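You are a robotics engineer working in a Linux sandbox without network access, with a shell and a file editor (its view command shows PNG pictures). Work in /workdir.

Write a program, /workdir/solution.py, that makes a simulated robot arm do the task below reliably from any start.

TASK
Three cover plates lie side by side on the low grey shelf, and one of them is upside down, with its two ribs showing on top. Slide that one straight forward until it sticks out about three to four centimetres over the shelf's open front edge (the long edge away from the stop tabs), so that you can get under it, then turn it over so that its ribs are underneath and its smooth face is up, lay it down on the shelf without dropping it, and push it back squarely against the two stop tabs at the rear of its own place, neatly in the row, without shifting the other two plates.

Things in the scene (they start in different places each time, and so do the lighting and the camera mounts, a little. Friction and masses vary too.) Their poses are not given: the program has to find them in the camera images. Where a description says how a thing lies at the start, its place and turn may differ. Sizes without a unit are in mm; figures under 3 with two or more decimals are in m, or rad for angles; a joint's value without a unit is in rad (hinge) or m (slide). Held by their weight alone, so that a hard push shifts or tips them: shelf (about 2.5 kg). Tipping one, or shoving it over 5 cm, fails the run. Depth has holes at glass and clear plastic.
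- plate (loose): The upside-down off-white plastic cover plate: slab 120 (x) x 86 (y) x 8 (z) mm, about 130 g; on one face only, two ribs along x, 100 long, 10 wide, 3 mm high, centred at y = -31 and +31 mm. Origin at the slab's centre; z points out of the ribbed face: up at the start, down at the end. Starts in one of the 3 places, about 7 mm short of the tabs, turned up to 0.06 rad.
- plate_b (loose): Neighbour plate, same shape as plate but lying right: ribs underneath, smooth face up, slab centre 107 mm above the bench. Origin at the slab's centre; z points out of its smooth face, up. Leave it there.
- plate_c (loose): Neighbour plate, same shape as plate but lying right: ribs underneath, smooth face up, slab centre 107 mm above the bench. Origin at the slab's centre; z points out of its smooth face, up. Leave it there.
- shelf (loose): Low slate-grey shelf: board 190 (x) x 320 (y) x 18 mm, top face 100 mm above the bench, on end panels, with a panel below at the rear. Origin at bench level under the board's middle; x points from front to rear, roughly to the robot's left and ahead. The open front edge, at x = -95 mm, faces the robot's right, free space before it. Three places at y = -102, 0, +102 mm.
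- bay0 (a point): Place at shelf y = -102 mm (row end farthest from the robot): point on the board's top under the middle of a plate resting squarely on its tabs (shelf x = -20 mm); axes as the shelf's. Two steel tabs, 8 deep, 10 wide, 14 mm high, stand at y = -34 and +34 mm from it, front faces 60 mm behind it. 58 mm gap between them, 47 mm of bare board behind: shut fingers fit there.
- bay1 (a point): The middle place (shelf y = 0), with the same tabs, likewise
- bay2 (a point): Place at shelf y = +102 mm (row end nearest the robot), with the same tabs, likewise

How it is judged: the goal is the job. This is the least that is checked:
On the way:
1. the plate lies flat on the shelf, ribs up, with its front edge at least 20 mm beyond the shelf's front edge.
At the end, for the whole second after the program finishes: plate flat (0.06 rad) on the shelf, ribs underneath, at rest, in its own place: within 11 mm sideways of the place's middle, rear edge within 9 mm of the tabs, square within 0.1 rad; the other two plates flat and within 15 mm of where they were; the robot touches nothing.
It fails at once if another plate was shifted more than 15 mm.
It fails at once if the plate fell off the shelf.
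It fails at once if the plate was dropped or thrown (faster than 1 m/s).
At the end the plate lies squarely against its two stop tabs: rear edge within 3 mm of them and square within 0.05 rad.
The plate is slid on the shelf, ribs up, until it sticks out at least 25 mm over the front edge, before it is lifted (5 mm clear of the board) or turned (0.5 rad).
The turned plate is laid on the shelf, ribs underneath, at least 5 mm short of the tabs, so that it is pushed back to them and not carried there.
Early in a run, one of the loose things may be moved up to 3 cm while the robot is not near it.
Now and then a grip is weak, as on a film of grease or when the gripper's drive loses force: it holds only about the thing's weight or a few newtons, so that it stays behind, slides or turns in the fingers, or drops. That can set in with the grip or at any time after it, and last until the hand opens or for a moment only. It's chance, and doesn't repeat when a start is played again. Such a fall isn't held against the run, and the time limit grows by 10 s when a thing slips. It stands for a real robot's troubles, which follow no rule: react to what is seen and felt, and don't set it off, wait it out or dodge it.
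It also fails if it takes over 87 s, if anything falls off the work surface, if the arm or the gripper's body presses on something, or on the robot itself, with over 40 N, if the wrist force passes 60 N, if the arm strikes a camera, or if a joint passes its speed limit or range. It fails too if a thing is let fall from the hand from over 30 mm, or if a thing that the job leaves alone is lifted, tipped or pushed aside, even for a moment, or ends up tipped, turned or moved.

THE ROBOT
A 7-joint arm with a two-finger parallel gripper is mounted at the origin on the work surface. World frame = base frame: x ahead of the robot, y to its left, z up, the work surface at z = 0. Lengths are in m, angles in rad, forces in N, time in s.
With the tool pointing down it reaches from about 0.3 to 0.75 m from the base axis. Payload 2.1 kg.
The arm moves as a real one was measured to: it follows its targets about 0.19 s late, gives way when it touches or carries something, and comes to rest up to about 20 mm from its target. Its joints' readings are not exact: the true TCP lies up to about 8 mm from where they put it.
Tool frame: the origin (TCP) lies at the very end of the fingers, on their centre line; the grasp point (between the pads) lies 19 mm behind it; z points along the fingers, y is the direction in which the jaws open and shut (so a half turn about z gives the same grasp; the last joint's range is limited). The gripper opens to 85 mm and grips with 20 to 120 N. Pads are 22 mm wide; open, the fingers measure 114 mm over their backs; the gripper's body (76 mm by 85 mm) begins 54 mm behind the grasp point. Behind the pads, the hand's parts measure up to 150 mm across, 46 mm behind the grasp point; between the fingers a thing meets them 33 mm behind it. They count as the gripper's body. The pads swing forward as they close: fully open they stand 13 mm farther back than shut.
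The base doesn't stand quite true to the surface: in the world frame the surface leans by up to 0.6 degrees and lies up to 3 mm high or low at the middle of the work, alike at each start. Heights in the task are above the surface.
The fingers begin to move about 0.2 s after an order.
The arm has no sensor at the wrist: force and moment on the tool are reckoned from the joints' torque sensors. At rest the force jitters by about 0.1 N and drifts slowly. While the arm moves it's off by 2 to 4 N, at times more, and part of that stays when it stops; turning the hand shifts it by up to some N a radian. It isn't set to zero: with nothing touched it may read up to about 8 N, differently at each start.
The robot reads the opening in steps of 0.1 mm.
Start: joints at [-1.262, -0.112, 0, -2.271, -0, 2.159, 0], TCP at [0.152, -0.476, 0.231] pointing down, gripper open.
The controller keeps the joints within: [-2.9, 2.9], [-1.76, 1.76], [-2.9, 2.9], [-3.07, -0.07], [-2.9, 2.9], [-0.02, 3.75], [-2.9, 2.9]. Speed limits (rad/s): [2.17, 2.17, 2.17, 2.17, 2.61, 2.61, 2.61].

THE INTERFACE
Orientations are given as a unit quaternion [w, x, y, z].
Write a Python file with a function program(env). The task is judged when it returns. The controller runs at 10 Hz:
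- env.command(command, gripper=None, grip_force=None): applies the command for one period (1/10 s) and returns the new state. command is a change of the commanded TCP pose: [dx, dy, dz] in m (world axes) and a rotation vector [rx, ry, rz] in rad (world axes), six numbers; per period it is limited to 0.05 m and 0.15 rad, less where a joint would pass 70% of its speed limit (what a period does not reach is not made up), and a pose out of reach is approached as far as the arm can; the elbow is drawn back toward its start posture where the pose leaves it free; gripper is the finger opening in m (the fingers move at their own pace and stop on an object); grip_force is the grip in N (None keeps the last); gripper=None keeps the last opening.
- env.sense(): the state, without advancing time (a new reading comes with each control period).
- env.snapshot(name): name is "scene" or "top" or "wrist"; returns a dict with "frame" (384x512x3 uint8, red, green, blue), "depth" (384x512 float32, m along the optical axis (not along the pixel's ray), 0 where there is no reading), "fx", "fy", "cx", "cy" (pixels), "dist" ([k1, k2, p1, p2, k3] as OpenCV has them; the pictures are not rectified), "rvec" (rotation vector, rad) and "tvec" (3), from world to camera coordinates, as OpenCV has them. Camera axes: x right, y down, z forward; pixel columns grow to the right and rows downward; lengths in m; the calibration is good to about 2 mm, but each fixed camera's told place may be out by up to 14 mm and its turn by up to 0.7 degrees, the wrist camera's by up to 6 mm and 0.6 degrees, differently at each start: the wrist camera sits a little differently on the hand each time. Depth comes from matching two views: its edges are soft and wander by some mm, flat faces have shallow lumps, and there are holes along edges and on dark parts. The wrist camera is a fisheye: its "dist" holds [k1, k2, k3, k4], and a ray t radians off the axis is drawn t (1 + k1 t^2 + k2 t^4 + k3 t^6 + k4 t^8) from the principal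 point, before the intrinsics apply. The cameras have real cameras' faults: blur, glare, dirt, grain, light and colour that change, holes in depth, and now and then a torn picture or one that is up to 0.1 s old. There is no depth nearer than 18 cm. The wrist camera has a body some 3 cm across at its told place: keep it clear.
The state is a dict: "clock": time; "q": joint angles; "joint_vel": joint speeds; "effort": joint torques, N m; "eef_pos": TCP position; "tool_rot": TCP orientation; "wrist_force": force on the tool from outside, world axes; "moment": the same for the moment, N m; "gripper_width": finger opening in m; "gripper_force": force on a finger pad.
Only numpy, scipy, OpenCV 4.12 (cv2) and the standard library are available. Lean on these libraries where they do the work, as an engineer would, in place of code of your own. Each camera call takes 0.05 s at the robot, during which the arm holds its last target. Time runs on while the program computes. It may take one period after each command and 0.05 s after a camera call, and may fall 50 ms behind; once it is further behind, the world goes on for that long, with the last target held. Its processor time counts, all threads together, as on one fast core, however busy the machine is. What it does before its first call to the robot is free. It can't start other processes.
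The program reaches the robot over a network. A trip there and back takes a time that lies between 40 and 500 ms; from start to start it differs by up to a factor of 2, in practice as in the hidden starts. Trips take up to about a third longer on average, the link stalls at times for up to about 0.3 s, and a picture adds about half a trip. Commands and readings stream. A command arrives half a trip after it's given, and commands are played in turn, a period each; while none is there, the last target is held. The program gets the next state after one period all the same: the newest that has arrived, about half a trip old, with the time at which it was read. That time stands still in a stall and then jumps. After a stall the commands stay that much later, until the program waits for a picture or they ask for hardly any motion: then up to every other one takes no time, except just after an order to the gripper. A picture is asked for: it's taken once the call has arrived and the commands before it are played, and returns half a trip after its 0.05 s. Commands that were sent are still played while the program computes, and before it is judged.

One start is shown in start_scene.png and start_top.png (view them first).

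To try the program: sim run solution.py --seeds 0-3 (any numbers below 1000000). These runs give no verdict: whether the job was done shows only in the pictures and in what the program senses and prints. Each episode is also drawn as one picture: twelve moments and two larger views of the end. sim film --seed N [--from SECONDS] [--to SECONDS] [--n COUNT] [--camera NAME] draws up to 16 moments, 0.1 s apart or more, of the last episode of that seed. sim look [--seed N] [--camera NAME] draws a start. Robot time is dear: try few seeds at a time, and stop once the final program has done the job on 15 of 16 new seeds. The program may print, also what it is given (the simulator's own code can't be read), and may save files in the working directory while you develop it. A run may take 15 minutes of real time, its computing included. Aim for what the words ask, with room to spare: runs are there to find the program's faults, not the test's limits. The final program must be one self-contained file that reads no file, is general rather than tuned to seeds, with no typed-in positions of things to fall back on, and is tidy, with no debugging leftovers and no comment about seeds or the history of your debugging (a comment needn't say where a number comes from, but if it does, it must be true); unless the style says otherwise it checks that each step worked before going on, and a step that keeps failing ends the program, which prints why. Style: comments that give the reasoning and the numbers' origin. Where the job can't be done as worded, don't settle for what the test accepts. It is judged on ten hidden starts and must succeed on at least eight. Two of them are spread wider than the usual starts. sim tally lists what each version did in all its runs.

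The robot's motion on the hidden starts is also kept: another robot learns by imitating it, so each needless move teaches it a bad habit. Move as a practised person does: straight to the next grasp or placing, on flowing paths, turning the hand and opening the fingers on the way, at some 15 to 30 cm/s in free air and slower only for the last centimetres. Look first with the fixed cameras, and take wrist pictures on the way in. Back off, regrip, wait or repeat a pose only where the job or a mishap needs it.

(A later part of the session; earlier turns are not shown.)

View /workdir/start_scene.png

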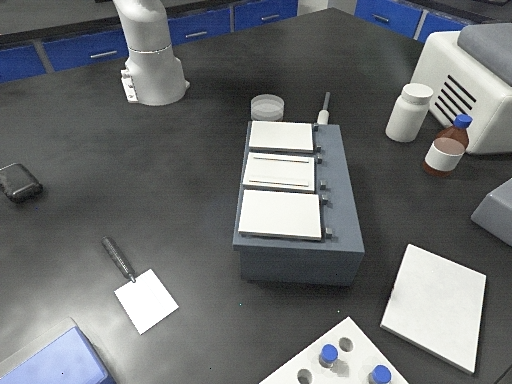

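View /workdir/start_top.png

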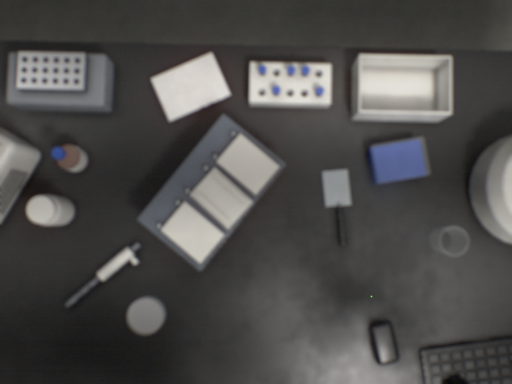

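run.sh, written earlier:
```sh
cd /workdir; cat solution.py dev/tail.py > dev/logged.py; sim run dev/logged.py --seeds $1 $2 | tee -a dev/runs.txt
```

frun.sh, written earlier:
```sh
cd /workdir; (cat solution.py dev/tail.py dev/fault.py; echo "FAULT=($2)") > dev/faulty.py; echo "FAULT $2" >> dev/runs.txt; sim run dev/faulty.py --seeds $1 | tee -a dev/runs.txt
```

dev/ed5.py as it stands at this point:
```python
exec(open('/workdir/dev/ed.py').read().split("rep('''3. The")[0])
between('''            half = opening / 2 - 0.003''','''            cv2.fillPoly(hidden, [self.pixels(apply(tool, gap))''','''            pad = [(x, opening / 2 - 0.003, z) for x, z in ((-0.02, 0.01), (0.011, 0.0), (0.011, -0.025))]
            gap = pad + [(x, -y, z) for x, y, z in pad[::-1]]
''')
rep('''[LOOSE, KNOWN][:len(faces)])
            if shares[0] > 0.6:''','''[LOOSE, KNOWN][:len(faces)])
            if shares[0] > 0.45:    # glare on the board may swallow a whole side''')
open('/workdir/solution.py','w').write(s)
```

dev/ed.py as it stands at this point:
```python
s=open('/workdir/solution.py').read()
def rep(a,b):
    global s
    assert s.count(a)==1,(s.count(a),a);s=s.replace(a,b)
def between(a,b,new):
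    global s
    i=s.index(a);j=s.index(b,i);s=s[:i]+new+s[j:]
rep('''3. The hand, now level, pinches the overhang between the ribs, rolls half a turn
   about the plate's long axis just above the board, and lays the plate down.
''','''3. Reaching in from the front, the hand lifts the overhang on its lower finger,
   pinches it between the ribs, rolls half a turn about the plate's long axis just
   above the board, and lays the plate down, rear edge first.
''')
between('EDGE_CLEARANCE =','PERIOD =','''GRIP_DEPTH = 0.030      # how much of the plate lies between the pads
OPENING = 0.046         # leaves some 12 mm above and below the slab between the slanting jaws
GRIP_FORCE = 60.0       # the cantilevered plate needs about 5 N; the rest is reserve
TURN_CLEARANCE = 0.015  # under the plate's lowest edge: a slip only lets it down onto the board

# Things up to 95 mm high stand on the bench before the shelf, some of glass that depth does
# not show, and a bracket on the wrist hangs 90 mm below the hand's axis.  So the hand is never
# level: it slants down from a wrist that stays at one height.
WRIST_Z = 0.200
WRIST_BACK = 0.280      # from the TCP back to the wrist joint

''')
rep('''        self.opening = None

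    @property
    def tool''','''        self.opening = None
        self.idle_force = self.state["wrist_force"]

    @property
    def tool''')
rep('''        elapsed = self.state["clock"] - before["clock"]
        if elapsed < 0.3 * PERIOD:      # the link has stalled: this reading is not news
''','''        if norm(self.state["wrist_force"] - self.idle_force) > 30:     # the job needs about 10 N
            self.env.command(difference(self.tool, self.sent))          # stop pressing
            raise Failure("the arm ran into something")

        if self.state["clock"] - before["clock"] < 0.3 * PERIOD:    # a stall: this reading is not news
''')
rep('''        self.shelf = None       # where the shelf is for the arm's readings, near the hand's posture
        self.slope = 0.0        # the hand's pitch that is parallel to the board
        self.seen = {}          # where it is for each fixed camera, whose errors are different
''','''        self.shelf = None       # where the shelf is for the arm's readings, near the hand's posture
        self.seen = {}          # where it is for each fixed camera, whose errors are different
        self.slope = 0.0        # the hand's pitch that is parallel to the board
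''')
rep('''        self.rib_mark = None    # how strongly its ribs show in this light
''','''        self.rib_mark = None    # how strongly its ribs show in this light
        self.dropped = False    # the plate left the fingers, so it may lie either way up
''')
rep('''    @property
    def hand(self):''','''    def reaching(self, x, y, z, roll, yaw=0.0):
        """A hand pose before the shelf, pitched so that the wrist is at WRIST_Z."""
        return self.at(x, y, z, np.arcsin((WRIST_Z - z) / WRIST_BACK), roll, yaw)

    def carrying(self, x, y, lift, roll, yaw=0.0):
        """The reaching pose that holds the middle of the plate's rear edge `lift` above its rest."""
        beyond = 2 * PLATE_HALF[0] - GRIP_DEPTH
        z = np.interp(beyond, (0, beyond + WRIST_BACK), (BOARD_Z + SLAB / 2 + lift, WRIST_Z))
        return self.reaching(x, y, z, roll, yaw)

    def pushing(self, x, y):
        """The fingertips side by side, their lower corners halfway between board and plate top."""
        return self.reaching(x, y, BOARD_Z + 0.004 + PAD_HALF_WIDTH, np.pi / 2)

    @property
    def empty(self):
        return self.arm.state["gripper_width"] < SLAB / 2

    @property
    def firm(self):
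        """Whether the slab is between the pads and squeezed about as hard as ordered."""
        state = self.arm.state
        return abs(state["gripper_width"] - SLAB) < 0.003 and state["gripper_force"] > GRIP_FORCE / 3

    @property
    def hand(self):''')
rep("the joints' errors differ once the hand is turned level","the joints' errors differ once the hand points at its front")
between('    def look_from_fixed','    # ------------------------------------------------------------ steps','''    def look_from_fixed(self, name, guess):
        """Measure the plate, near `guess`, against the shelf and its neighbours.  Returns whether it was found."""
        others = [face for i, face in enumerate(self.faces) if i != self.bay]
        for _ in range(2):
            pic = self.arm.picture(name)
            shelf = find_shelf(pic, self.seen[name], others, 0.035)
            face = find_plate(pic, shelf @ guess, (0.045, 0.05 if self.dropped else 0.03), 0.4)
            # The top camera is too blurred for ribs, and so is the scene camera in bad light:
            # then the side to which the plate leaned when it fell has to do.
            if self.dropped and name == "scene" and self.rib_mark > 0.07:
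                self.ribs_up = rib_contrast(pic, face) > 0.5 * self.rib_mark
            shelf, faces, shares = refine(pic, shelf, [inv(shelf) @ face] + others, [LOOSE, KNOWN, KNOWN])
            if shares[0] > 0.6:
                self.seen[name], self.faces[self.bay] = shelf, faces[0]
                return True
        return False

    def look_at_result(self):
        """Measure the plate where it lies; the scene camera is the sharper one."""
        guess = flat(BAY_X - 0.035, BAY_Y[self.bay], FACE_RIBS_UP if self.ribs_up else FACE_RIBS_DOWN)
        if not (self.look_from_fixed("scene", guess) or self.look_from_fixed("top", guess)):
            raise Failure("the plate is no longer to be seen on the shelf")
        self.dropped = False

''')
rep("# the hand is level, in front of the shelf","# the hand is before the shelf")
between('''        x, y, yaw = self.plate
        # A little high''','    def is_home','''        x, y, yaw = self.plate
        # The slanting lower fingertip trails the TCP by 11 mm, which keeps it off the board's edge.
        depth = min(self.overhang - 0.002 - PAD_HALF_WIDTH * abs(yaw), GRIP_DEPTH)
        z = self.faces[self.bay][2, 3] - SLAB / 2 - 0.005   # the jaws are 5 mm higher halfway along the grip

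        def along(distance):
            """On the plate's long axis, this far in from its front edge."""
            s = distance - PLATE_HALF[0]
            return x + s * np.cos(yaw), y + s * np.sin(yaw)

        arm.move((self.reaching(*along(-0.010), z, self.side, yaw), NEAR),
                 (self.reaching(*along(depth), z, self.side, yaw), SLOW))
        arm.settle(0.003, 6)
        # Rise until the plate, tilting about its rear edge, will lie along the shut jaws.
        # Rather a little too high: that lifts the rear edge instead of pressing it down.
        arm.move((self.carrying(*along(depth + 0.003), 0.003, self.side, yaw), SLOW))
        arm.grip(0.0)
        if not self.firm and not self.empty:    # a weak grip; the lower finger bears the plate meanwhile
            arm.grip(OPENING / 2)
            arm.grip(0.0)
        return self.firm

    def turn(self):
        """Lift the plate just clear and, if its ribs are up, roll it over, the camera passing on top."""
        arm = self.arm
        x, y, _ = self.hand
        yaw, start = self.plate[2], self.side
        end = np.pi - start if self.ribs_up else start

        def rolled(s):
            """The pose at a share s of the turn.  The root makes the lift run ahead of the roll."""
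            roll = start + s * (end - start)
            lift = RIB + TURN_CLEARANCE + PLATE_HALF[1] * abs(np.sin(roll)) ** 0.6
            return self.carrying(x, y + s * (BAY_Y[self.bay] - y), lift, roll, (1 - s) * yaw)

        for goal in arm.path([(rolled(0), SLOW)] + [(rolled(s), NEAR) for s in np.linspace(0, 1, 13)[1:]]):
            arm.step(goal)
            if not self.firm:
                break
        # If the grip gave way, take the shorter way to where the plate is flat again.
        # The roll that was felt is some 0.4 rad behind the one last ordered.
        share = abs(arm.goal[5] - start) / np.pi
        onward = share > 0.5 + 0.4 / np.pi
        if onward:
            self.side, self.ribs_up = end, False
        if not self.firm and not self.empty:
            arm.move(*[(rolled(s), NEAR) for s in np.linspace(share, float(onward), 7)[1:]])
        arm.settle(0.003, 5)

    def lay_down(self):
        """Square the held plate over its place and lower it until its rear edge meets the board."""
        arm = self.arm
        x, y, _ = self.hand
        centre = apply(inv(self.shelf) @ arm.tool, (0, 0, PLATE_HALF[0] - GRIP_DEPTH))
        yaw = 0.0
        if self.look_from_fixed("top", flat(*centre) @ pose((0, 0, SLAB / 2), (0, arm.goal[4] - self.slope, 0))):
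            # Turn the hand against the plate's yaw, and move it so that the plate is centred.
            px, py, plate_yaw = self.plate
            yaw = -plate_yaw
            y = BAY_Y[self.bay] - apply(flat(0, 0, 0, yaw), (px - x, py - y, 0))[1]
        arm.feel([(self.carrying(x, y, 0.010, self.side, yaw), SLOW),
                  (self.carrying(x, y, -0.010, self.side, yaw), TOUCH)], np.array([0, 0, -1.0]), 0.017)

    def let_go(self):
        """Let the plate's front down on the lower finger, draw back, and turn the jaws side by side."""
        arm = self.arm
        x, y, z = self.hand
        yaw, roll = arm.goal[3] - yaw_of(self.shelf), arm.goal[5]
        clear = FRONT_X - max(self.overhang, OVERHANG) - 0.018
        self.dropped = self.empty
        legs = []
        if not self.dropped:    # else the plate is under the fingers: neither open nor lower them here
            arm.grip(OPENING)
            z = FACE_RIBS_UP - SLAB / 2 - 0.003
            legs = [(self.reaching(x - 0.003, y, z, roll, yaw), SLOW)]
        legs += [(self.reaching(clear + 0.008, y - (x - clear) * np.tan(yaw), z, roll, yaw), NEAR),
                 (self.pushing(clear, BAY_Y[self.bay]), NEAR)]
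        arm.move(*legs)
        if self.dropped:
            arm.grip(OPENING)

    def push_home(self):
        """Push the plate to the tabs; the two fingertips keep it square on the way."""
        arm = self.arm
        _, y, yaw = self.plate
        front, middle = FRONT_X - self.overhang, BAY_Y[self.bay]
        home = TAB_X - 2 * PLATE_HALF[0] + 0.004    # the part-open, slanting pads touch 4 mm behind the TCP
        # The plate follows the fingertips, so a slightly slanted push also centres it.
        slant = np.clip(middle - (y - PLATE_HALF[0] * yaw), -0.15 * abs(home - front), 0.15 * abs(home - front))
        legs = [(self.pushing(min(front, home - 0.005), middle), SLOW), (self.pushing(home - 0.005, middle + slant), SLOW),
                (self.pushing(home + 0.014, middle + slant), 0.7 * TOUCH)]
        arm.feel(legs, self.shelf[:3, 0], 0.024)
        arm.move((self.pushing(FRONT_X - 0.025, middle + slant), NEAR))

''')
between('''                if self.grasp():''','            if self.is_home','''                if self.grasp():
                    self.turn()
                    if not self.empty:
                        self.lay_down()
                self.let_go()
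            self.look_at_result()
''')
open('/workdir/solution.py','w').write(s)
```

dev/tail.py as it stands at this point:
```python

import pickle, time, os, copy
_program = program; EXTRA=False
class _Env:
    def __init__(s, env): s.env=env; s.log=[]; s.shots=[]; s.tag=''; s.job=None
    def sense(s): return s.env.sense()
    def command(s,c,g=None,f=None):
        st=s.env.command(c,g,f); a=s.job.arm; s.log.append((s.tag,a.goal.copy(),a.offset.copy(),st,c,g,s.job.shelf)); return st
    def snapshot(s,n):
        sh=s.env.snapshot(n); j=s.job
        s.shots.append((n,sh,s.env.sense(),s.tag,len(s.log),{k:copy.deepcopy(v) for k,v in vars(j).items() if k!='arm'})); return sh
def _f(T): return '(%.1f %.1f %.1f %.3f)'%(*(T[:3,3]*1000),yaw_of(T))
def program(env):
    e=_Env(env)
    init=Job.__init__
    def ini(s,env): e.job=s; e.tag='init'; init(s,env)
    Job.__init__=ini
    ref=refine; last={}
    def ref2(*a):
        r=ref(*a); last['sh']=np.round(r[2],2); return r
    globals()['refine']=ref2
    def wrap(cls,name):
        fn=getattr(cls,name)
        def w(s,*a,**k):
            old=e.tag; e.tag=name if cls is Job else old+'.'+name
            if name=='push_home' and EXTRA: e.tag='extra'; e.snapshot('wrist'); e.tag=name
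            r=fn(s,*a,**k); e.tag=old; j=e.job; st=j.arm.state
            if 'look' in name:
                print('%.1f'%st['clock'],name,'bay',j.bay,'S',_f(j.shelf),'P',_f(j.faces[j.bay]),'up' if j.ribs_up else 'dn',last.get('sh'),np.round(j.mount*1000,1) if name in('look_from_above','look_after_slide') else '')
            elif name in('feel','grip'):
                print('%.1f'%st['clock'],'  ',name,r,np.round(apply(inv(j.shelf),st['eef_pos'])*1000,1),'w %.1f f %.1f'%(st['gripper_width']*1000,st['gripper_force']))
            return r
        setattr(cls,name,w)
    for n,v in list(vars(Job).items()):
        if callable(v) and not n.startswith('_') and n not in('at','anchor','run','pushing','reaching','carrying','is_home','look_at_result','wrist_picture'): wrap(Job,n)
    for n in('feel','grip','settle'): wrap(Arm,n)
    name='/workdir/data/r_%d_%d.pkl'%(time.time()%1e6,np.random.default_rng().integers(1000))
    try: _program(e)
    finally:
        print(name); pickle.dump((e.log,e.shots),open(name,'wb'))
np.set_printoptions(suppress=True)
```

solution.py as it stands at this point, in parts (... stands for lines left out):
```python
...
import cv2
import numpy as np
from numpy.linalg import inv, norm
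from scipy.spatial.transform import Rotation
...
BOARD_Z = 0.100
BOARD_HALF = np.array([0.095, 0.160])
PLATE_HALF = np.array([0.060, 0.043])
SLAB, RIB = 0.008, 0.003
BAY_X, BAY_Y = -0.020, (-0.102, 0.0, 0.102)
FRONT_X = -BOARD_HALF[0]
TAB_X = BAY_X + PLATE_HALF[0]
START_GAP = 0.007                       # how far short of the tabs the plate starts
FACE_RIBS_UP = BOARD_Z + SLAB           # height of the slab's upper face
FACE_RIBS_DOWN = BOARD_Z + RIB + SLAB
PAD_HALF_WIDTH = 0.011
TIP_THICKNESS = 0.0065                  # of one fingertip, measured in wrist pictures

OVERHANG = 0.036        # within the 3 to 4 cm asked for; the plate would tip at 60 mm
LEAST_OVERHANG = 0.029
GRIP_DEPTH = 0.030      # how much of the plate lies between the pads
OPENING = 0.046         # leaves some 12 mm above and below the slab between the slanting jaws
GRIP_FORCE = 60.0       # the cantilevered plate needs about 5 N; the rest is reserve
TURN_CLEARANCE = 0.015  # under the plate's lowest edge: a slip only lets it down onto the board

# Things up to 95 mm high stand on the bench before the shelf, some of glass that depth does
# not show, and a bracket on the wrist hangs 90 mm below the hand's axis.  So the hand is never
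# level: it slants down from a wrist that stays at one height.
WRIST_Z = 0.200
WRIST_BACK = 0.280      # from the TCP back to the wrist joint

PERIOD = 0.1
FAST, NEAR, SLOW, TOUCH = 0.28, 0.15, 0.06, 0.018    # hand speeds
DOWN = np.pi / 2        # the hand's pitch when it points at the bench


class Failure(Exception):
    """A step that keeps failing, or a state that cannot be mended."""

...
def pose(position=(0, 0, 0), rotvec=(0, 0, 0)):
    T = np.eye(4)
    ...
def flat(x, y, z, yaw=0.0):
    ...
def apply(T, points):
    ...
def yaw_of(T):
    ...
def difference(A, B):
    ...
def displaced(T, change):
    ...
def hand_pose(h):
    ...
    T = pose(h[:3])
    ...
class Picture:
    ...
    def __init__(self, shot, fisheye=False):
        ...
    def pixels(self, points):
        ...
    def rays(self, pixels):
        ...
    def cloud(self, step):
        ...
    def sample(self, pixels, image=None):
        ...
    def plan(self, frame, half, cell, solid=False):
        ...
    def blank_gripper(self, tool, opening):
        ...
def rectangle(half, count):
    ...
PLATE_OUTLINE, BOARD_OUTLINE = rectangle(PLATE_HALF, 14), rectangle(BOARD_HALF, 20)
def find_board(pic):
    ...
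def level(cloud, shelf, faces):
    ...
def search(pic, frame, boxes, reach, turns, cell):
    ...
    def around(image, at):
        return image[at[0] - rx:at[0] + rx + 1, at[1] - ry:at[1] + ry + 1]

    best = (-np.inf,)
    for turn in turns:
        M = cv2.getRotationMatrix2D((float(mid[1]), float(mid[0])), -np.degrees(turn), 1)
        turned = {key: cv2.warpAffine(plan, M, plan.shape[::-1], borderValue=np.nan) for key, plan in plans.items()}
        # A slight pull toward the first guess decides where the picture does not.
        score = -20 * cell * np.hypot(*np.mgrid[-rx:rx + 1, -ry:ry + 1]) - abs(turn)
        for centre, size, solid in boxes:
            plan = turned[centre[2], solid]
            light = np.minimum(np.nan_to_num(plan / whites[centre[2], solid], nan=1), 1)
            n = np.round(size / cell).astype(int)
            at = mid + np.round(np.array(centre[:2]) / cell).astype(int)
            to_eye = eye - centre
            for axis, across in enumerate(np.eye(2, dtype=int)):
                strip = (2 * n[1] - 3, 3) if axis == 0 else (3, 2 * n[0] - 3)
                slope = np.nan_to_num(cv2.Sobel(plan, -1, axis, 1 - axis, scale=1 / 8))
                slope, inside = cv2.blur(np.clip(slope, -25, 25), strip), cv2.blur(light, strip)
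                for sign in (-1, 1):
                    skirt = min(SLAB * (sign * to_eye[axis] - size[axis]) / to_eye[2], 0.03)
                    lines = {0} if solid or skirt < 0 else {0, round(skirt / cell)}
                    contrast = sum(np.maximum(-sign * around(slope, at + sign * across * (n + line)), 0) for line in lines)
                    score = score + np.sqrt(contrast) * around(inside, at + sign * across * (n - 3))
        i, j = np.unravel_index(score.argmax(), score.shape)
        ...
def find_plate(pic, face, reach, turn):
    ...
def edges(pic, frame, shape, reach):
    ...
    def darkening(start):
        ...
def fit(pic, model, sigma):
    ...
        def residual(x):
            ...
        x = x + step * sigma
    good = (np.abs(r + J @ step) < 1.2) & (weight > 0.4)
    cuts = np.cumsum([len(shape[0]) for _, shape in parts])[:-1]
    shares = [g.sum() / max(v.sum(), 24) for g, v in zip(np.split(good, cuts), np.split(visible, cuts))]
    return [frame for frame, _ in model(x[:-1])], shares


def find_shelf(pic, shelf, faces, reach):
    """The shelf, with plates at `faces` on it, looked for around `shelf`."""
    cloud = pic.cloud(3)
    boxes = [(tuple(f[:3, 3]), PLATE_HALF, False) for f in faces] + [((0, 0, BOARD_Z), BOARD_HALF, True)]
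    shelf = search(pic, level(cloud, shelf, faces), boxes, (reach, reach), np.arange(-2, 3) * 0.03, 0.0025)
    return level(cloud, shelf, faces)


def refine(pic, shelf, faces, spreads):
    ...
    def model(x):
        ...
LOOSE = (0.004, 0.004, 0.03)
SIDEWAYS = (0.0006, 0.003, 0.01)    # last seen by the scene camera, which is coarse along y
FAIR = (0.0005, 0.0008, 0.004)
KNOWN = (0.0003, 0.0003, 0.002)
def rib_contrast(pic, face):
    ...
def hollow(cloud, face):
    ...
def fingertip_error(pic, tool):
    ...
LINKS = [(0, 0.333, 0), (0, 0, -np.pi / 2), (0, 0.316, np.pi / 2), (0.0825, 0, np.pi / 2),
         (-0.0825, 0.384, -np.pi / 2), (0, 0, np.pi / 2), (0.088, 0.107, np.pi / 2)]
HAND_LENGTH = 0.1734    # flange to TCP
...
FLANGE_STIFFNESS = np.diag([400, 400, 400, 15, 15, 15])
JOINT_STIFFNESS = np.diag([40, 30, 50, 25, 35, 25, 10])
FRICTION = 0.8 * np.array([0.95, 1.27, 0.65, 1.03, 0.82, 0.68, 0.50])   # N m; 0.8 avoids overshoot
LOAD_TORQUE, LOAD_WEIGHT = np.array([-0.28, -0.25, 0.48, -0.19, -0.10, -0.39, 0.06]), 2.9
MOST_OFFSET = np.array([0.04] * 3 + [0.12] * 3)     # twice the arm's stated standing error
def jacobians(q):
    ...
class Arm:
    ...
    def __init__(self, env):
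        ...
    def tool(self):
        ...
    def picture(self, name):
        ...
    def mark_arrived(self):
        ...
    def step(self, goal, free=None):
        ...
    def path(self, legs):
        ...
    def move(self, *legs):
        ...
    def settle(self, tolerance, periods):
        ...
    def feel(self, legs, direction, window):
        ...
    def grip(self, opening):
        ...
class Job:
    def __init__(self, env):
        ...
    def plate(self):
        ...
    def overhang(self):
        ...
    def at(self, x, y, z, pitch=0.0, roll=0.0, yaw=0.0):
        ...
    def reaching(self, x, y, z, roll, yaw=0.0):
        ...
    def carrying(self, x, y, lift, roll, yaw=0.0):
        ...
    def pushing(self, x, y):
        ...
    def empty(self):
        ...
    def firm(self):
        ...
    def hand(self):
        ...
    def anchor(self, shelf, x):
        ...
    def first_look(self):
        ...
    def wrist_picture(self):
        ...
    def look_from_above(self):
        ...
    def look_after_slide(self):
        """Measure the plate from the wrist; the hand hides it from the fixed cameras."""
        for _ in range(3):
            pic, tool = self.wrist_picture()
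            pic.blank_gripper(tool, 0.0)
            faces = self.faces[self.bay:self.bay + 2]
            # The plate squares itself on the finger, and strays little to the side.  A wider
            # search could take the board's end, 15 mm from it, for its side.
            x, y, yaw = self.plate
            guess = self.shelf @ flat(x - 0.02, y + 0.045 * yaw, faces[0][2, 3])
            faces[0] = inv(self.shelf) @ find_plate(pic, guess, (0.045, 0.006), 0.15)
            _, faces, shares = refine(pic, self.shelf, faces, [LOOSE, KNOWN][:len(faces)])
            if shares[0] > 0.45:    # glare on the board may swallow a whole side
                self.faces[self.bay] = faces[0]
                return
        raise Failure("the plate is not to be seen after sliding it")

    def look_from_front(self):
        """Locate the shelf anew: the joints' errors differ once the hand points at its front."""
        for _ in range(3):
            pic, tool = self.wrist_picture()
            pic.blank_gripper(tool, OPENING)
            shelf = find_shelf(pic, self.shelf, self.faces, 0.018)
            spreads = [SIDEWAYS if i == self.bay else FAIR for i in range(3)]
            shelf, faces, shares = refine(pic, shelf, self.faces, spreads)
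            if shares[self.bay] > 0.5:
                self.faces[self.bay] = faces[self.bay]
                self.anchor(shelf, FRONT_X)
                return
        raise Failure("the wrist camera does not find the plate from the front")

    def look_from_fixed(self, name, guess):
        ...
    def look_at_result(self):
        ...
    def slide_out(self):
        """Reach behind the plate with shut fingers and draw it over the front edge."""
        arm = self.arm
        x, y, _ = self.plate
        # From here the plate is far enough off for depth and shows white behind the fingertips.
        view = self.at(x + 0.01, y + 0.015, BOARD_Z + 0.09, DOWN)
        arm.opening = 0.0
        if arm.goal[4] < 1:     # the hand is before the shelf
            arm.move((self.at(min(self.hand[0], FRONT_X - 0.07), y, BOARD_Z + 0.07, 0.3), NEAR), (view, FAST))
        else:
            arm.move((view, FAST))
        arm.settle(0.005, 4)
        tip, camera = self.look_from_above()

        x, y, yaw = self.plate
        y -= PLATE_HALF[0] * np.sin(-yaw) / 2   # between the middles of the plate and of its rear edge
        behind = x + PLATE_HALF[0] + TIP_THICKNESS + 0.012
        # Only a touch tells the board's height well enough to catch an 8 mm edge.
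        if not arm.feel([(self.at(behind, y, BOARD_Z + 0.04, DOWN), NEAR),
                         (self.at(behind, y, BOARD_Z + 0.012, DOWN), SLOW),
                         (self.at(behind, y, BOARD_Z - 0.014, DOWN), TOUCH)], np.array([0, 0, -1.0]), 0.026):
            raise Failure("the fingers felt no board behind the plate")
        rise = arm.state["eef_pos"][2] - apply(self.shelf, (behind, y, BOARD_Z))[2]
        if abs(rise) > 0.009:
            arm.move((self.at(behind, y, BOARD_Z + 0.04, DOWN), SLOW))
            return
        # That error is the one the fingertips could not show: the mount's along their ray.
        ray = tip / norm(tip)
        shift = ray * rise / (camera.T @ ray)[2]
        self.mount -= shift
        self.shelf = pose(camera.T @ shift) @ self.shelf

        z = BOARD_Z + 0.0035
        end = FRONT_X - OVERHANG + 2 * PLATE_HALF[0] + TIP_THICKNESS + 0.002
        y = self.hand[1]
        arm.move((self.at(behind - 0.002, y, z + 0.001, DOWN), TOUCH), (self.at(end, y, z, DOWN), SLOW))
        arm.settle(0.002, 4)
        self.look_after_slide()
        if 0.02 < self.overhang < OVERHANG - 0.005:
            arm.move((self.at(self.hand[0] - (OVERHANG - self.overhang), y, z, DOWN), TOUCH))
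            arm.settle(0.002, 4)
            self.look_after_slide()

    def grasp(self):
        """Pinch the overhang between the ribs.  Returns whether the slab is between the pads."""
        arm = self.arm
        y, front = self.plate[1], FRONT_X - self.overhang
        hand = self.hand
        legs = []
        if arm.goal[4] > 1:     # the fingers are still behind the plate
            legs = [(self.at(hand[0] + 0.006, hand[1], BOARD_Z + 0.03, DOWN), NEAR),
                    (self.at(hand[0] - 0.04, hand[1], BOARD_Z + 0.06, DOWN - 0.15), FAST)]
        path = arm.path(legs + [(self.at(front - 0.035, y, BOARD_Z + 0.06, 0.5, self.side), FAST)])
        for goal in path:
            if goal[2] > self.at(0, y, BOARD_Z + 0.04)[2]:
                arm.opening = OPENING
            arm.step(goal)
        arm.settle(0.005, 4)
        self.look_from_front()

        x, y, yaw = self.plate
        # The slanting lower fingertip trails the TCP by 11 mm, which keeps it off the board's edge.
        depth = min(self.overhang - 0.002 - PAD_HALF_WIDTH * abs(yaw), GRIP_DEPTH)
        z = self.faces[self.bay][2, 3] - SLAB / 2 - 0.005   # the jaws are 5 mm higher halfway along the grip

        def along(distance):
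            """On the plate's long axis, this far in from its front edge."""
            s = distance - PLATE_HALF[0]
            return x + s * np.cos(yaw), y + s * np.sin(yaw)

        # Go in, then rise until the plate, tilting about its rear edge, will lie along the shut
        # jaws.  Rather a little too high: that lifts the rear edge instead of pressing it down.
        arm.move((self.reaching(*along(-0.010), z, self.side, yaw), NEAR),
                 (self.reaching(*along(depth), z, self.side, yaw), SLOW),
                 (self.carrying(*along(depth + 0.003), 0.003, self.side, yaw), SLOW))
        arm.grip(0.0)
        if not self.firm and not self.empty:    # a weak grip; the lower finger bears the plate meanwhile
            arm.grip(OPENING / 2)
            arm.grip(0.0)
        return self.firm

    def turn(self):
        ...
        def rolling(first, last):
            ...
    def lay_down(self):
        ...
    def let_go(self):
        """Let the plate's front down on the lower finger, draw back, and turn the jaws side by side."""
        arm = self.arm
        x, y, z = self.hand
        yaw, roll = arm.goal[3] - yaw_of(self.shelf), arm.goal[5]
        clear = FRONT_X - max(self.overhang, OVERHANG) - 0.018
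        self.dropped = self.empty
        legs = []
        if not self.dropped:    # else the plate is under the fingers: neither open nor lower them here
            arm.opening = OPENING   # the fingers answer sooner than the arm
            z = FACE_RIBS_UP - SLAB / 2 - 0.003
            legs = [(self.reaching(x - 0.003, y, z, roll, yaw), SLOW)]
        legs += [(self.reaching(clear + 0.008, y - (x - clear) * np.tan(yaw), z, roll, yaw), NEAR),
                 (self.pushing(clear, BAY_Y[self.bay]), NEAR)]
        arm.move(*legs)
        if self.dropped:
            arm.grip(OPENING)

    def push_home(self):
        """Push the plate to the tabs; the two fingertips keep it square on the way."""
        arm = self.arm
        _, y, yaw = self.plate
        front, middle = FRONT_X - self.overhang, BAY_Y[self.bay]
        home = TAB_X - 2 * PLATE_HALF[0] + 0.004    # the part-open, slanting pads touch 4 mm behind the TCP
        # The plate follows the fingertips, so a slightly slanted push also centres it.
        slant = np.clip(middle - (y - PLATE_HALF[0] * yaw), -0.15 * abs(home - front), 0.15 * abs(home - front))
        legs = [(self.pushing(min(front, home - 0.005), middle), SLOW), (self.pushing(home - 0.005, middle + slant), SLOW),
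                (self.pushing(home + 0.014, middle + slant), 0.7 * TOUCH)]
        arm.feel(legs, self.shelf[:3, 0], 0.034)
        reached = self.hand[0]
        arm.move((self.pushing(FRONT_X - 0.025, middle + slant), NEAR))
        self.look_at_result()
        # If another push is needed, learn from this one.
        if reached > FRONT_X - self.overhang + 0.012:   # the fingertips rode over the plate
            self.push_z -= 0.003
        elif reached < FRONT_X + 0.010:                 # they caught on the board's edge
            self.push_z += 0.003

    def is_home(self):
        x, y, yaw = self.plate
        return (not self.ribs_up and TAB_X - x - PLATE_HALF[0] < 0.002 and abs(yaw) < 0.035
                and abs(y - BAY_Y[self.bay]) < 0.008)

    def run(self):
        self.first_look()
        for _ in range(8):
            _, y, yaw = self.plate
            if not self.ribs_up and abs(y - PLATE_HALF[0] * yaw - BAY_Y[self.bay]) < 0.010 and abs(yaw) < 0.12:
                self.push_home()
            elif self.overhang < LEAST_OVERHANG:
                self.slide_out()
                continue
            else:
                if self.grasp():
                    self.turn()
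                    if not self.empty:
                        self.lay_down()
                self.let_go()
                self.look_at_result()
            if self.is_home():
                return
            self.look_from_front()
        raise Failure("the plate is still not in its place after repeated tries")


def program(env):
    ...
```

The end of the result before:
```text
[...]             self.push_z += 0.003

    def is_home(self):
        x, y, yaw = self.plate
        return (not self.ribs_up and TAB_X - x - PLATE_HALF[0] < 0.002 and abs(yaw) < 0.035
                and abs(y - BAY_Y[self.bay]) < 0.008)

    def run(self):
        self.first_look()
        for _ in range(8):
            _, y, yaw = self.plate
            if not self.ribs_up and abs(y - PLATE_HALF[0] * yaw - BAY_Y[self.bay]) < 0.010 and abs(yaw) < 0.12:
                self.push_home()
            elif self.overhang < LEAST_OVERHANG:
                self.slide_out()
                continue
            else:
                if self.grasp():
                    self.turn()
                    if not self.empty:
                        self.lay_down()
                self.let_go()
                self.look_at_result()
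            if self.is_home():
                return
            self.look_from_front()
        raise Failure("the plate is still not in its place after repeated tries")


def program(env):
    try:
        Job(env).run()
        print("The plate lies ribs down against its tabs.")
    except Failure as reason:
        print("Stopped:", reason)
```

```bash
cd /workdir; cat > dev/ed6.py <<'E'
exec(open('/workdir/dev/ed.py').read().split("rep('''3. The")[0])
rep('''def find_shelf(pic, shelf, faces, reach):
    """The shelf, with plates at `faces` on it, looked for around `shelf`."""''','''def find_shelf(pic, shelf, faces, reach, turns=(-0.06, -0.03, 0, 0.03, 0.06)):
    """The shelf, with plates at `faces` on it, looked for around `shelf`."""''')
rep("(reach, reach), np.arange(-2, 3) * 0.03, 0.0025)","(reach, reach), turns, 0.0025)")
rep('''            shelf = find_shelf(pic, self.shelf, self.faces, 0.018)
''','''            # The two postures' errors differ by up to 16 mm, but in yaw by only about 0.01 rad.
            shelf = find_shelf(pic, self.shelf, self.faces, 0.021, turns=[0])
''')
rep('''                    contrast = sum(np.maximum(-sign * around(slope, at + sign * across * (n + line)), 0) for line in lines)
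''','''                    contrast = sum(np.maximum(-sign * around(slope, at + sign * across * (n + line)), 0)
                                   for line in lines)
''')
between('''        x, y, yaw = self.plate
        y -= PLATE_HALF[0] * np.sin(-yaw)''','''        # That error is the one''','''        x, y, yaw = self.plate
        y += PLATE_HALF[0] * np.sin(yaw) / 2    # between the middles of the plate and of its rear edge
        behind = x + PLATE_HALF[0] + TIP_THICKNESS + 0.012
        # Only a touch tells the board's height well enough to catch an 8 mm edge.
        arm.feel([(self.at(behind, y, BOARD_Z + 0.04, DOWN), NEAR),
                  (self.at(behind, y, BOARD_Z + 0.012, DOWN), SLOW),
                  (self.at(behind, y, BOARD_Z - 0.016, DOWN), TOUCH)], np.array([0, 0, -1.0]), 0.028)
        rise = arm.state["eef_pos"][2] - apply(self.shelf, (behind, y, BOARD_Z))[2]
        if abs(rise) > 0.012:   # twice the mount's possible error: that was not the board, so look again
            arm.move((self.at(behind, y, BOARD_Z + 0.04, DOWN), SLOW))
            return
''')
rep('''        z = BOARD_Z + 0.0035
        end = FRONT_X - OVERHANG + 2 * PLATE_HALF[0] + TIP_THICKNESS + 0.002
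''','''        z = BOARD_Z + 0.0035    # a little under halfway up the plate's edge
        end = FRONT_X - OVERHANG + 2 * PLATE_HALF[0] + TIP_THICKNESS + 0.002   # the hand overshoots by about 2 mm
''')
rep('''        if 0.02 < self.overhang < OVERHANG - 0.005:
''','''        if 0.02 < self.overhang < OVERHANG - 0.005:     # the finger has caught it but stopped short
''')
rep("LEAST_OVERHANG = 0.029\n","LEAST_OVERHANG = 0.029  # with less, the plate is slid again before it is gripped\n")
rep("FAST, NEAR, SLOW, TOUCH = 0.28, 0.15, 0.06, 0.018    # hand speeds","# Hand speeds: in free air, near things, for the last centimetres, and when feeling for a touch.\nFAST, NEAR, SLOW, TOUCH = 0.28, 0.15, 0.06, 0.018")
rep('''        path = arm.path(legs + [''','''        # On the way in, look from where the plate's face shows, in nearly the gripping posture.
        path = arm.path(legs + [''')
rep('''            if goal[2] > self.at(0, y, BOARD_Z + 0.04)[2]:
''','''            if goal[2] > self.at(0, y, BOARD_Z + 0.04)[2]:      # open once clear of plate and tabs
''')
rep('''        clear = FRONT_X - max(self.overhang, OVERHANG) - 0.018
''','''        clear = FRONT_X - max(self.overhang, OVERHANG) - 0.018     # the slanting upper finger leads by 5 mm
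''')
between('''        # The plate follows the fingertips''','''        reached =''','''        # The plate follows the fingertips, so a slightly slanted push also centres it.
        most = MOST_SLANT * abs(home - front)
        aim = middle + np.clip(middle - (y - PLATE_HALF[0] * yaw), -most, most)
        # The touch may come anywhere from the board's edge, 20 mm early, to 14 mm late.
        arm.feel([(self.pushing(min(front, home - 0.005), middle), SLOW),
                  (self.pushing(home - 0.005, aim), SLOW),
                  (self.pushing(home + 0.014, aim), 0.7 * TOUCH)], self.shelf[:3, 0], 0.034)
''')
rep("FRONT_X - 0.025, middle + slant), NEAR))","FRONT_X - 0.025, aim), NEAR))")
rep("TURN_CLEARANCE = 0.015 ","MOST_SLANT = 0.15       # sideways per forward in a push: well inside the pads' friction cone\nTURN_CLEARANCE = 0.015 ")
between('''    def is_home(self):''','''            elif self.overhang < LEAST''','''    def is_home(self):
        """The task's limits (3 mm, 0.05 rad, 11 mm), less the scene camera's error."""
        x, y, yaw = self.plate
        return (not self.ribs_up and TAB_X - x - PLATE_HALF[0] < 0.002 and abs(yaw) < 0.035
                and abs(y - BAY_Y[self.bay]) < 0.008)

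    def can_push(self):
        """Whether a push will bring it home without closing the 16 mm gap to a neighbour."""
        x, y, yaw = self.plate
        astray = abs(y - PLATE_HALF[0] * yaw - BAY_Y[self.bay])     # at the front edge, about which it squares
        return not self.ribs_up and abs(yaw) < 0.12 and astray < min(0.012, 0.008 + MOST_SLANT * (BAY_X - x))

    def run(self):
        self.first_look()
        for _ in range(8):      # three steps if all goes well; about eight fit into the time allowed
            if self.can_push():
                self.push_home()
''')
open('/workdir/solution.py','w').write(s)
E
python3 dev/ed6.py; sed -i "s/'is_home','look_at_result'/'is_home','can_push','look_at_result'/" dev/tail.py; cd dev; python3 rp.py 219912_355 219808_138 220465_11 220778 220751 220750_349 220638 220750_230 219934 219808_622 +front | cut -c1-170
cat > off.py <<'E'

_lay=Job.lay_down
def _lay2(s):
    if not hasattr(Job,'once'):
        Job.once=1;lf=s.look_from_fixed
        def bad(n,g):
            r=lf(n,g);s.faces[s.bay]=flat(0,.015,0)@s.faces[s.bay];return r
        s.look_from_fixed=bad;_lay(s);del s.look_from_fixed
    else:_lay(s)
Job.lay_down=_lay2
E
cd ..; (cat solution.py dev/tail.py dev/off.py) | sed "s/if k!='arm'/if k not in('arm','look_from_fixed')/" > dev/faulty.py; sim run dev/faulty.py --seeds 16 | tee -a dev/runs.txt; sh dev/frun.sh 12 "0.6,0.0082,99,True"; sim tally | tail -3
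```

```text
219912_355 5 look_from_front ok 0.09 (558.1 -24.1 -5.1 0.937) [-9. 12.] (-69.2 98.3 108.0 0.001) [ 62.5 100.   96. ] [2.5 7.1 5. ]
219912_355 8 look_from_front ok 0.03 (560.5 -23.0 -3.7 0.927) [-13.  13.] (-70.0 100.0 111.0 0.001) [ 96.4 100.  100. ] [2.5 7.1 5. ]
219808_138 5 look_from_front ok 0.03 (595.5 106.7 -4.4 0.989) [-18.   0.] (-68.5 103.2 108.0 0.007) [ 25.   86.7 100. ] [-0.6  3.6  1.4]
219808_138 8 look_from_front ok 0.04 (601.3 114.0 -3.5 0.999) [-15.   3.] (-67.6 110.4 111.0 -0.004) [ 83.9  78.6 100. ] [-0.6  3.6  1.4]
220465_11 5 look_from_front ok 0.03 (517.5 -43.5 -9.1 1.153) [-28.  19.] (-70.7 -104.9 108.0 -0.004) [100.  100.   95.5] [-3.   6.3  7.6]
220465_11 8 look_from_front ok 0.04 (522.1 -42.7 -5.2 1.157) [-23.  14.] (-70.0 -100.6 111.0 -0.008) [100.  100.   98.2] [-3.   6.3  7.6]
220778 5 look_from_front ok 0.03 (607.1 49.8 -6.5 1.011) [-12.  15.] (-69.1 1.9 108.0 0.011) [ 97.8  95.9 100. ] [4.2 4.  0.1]
220778 8 look_from_front ok 0.03 (610.7 52.5 -3.9 1.010) [-10.  11.] (-71.8 -2.5 111.0 -0.086) [100.  100.   98.2] [4.2 4.  0.1]
220751 5 look_from_front ok 0.03 (532.1 -70.4 -10.9 1.032) [-25.  21.] (-74.0 -106.6 108.0 -0.010) [100.  100.   97.6] [-4.1  3.5 -0.2]
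220751 8 look_from_front ok 0.03 (531.7 -73.0 -6.6 1.039) [-27.  25.] (-72.0 -104.0 111.0 0.002) [100.  100.   96.4] [-4.1  3.5 -0.2]
220750_349 5 look_from_front ok 0.04 (564.7 49.0 -7.4 0.974) [-21.  20.] (-71.1 -2.0 108.0 -0.001) [100. 100. 100.] [ 0.9  2.1 -0.7]
220750_349 8 look_from_front ok 0.03 (567.9 55.4 -5.0 0.988) [-13.  18.] (-75.6 -3.8 111.0 -0.007) [100. 100. 100.] [ 0.9  2.1 -0.7]
220638 5 look_from_front ok 0.03 (537.5 19.2 -7.0 1.190) [-13.  19.] (-70.2 8.0 108.0 -0.006) [ 97.7 100.  100. ] [3.3 3.2 1. ]
220638 8 look_from_front ok 0.03 (542.3 22.4 -4.9 1.185) [-11.  11.] (-72.7 -0.5 108.0 0.014) [ 83.9 100.   98.2] [3.3 3.2 1. ]
220638 9 look_from_front ok 0.03 (538.4 19.6 -7.5 1.192) [-15.  18.] (-72.6 -0.3 108.0 0.012) [ 97.4 100.  100. ] [3.3 3.2 1. ]
220638 12 look_from_front ok 0.03 (542.8 22.1 -5.1 1.184) [-12.  10.] (-76.8 2.2 111.0 -0.009) [ 83.9 100.   98.2] [3.3 3.2 1. ]
220750_230 5 look_from_front ok 0.03 (533.5 -40.8 -7.1 1.220) [-15.  18.] (-70.2 119.1 108.0 -0.021) [ 37.5 100.   90.4] [0.1 7.1 0.8]
220750_230 8 look_from_front ok 0.04 (538.3 -39.4 -5.4 1.219) [-20.  16.] (-64.9 98.1 111.0 -0.027) [ 92.9 100.  100. ] [0.1 7.1 0.8]
219934 5 look_from_front ok 0.03 (512.6 32.3 -8.2 1.216) [-23.  20.] (-71.1 -99.3 108.0 -0.005) [100. 100. 100.] [2.4 6.  3. ]
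219934 8 look_from_front ok 0.04 (515.8 36.2 -6.1 1.222) [-17.  12.] (-68.4 -105.5 111.0 -0.004) [100. 100. 100.] [2.4 6.  3. ]
219808_622 5 look_from_front ok 0.03 (578.5 60.6 -7.8 1.117) [-17.  13.] (-69.7 99.9 108.0 -0.007) [ 50.   95.7 100. ] [ 1.3  3.1 -0.8]
219808_622 8 look_from_front ok 0.04 (579.4 67.5 -4.3 1.127) [-14.   8.] (-70.5 105.3 111.0 0.000) [ 87.5  83.9 100. ] [ 1.3  3.1 -0.8]
seed 16: ran (36.13 s, 0.52 s of it while the program computed)
  peaks (forces smoothed over 0.04 s; joint_speed as a share of its limit): {'wrist_N': 9.67, 'joint_speed': 0.51}
  printed:
    0.5 first_look bay 2 S (550.4 -30.1 -13.0 1.203) P (-26.6 104.0 108.0 -0.026) up [1. 1. 1.] 
    3.6 look_from_above bay 2 S (550.2 -41.8 0.3 1.216) P (-26.9 101.7 108.0 -0.030) up [1.] [-0.   6.6 -1.2]
    5.6    feel True [ 51.3 100.3 101.7] w 0.0 f 5.1
    7.5 look_after_slide bay 2 S (549.1 -41.5 2.0 1.216) P (-70.2 102.4 108.0 -0.013) up [1.] [0.1 7.1 0.8]
    10.3 look_from_front bay 2 S (535.6 -39.2 -3.8 1.224) P (-70.3 102.2 108.0 -0.010) up [0.62 1.   1.  ] 
    13.1    grip None [-98.  102.6 130.4] w 6.6 f 60.8
    16.8 look_from_fixed bay 2 S (535.6 -39.2 -3.8 1.224) P (-60.4 119.3 136.7 0.190) dn [1.   1.   0.95] 
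    18.1    feel True [-96.3  71.4 130.8] w 6.4 f 64.2
    20.8 look_from_fixed bay 2 S (535.6 -39.2 -3.8 1.224) P (-69.7 86.4 111.0 -0.002) dn [1. 1. 1.] 
    21.1 look_from_front bay 2 S (539.9 -36.7 -2.6 1.221) P (-69.3 85.8 111.0 -0.000) dn [0.95 1.   1.  ] 
    23.4 look_from_front bay 2 S (541.4 -39.3 -5.3 1.226) P (-69.4 86.0 111.0 -0.001) dn [0.9 1.  1. ] 
    26.1    grip None [-96.5  86.7 130.1] w 6.8 f 58.5
    27.5 look_from_fixed bay 2 S (541.4 -39.3 -5.3 1.226) P (-62.9 99.3 134.0 -0.009) dn [1. 1. 1.] 
    28.6    feel True [-96.2 105.3 129.3] w 6.8 f 58.6
    31.3 look_from_fixed bay 2 S (541.4 -39.3 -5.3 1.226) P (-71.6 104.2 111.0 0.004) dn [1. 1. 1.] 
    31.6 look_from_front bay 2 S (540.1 -36.9 -2.8 1.220) P (-71.1 104.7 111.0 0.008) dn [0.95 1.   1.  ] 
    33.8    feel True [-75.5  99.9 114.1] w 46.0 f 1.6
    34.7 look_from_fixed bay 2 S (540.1 -36.9 -2.8 1.220) P (-19.6 103.1 111.0 -0.002) dn [1. 1. 1.] 
    The plate lies ribs down against its tabs.
    /workdir/data/r_221036_915.pkl
seed 16 drawn, picture: /workdir/pics/film_56_16.png
1 run
seed 12: ran (27.96 s, 0.42 s of it while the program computed)
  peaks (forces smoothed over 0.04 s; joint_speed as a share of its limit): {'wrist_N': 9.19, 'joint_speed': 0.51}
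  printed:
    0.7 first_look bay 1 S (575.1 55.6 -11.7 0.960) P (-27.5 -0.8 108.0 -0.054) up [1. 1. 1.] 
    4.4 look_from_above bay 1 S (579.2 48.1 2.2 0.970) P (-27.6 -1.5 108.0 -0.049) up [1. 1.] [ 1.   2.2 -0.4]
    6.7    feel True [50.7 -3.4 99.7] w -0.0 f 3.4
    8.9 look_after_slide bay 1 S (579.3 48.0 2.0 0.970) P (-71.6 -2.3 108.0 0.003) up [0.81 1.  ] [ 0.9  2.2 -0.7]
    11.7 look_from_front bay 1 S (566.7 50.9 -4.7 0.973) P (-71.3 -2.0 108.0 0.000) up [1. 1. 1.] 
    14.7    grip None [-98.9  -4.  130.7] w 6.6 f 61.1
    FAULT
    18.6 look_from_fixed bay 1 S (566.7 50.9 -4.7 0.973) P (-67.6 14.5 137.5 0.251) dn [1.   0.91 0.86] 
    20.1    feel True [-98.3 -12.2 129.8] w 8.0 f 60.0
    22.9 look_from_fixed bay 1 S (566.7 50.9 -4.7 0.973) P (-74.3 -0.5 111.0 0.007) dn [1. 1. 1.] 
    23.2 look_from_front bay 1 S (569.6 56.7 -2.9 0.985) P (-74.3 -0.9 111.0 0.012) dn [1. 1. 1.] 
    25.5    feel True [-77.    0.3 113.8] w 46.0 f 1.3
    26.5 look_from_fixed bay 1 S (569.6 56.7 -2.9 0.985) P (-19.7 -2.2 111.0 -0.002) dn [1. 1. 1.] 
    The plate lies ribs down against its tabs.
    /workdir/data/r_221071_473.pkl
seed 12 drawn, picture: /workdir/pics/film_57_12.png
1 run
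version 14, dev/faulty.py: 1 runs, on seeds 16; peak wrist force 10 N, highest fall 0 mm, largest shift of a thing to be left alone 2 mm
version 15, dev/faulty.py: 1 runs, on seeds 12; peak wrist force 9 N, highest fall 0 mm, largest shift of a thing to be left alone 0 mm
The program as it stands hasn't run.
```

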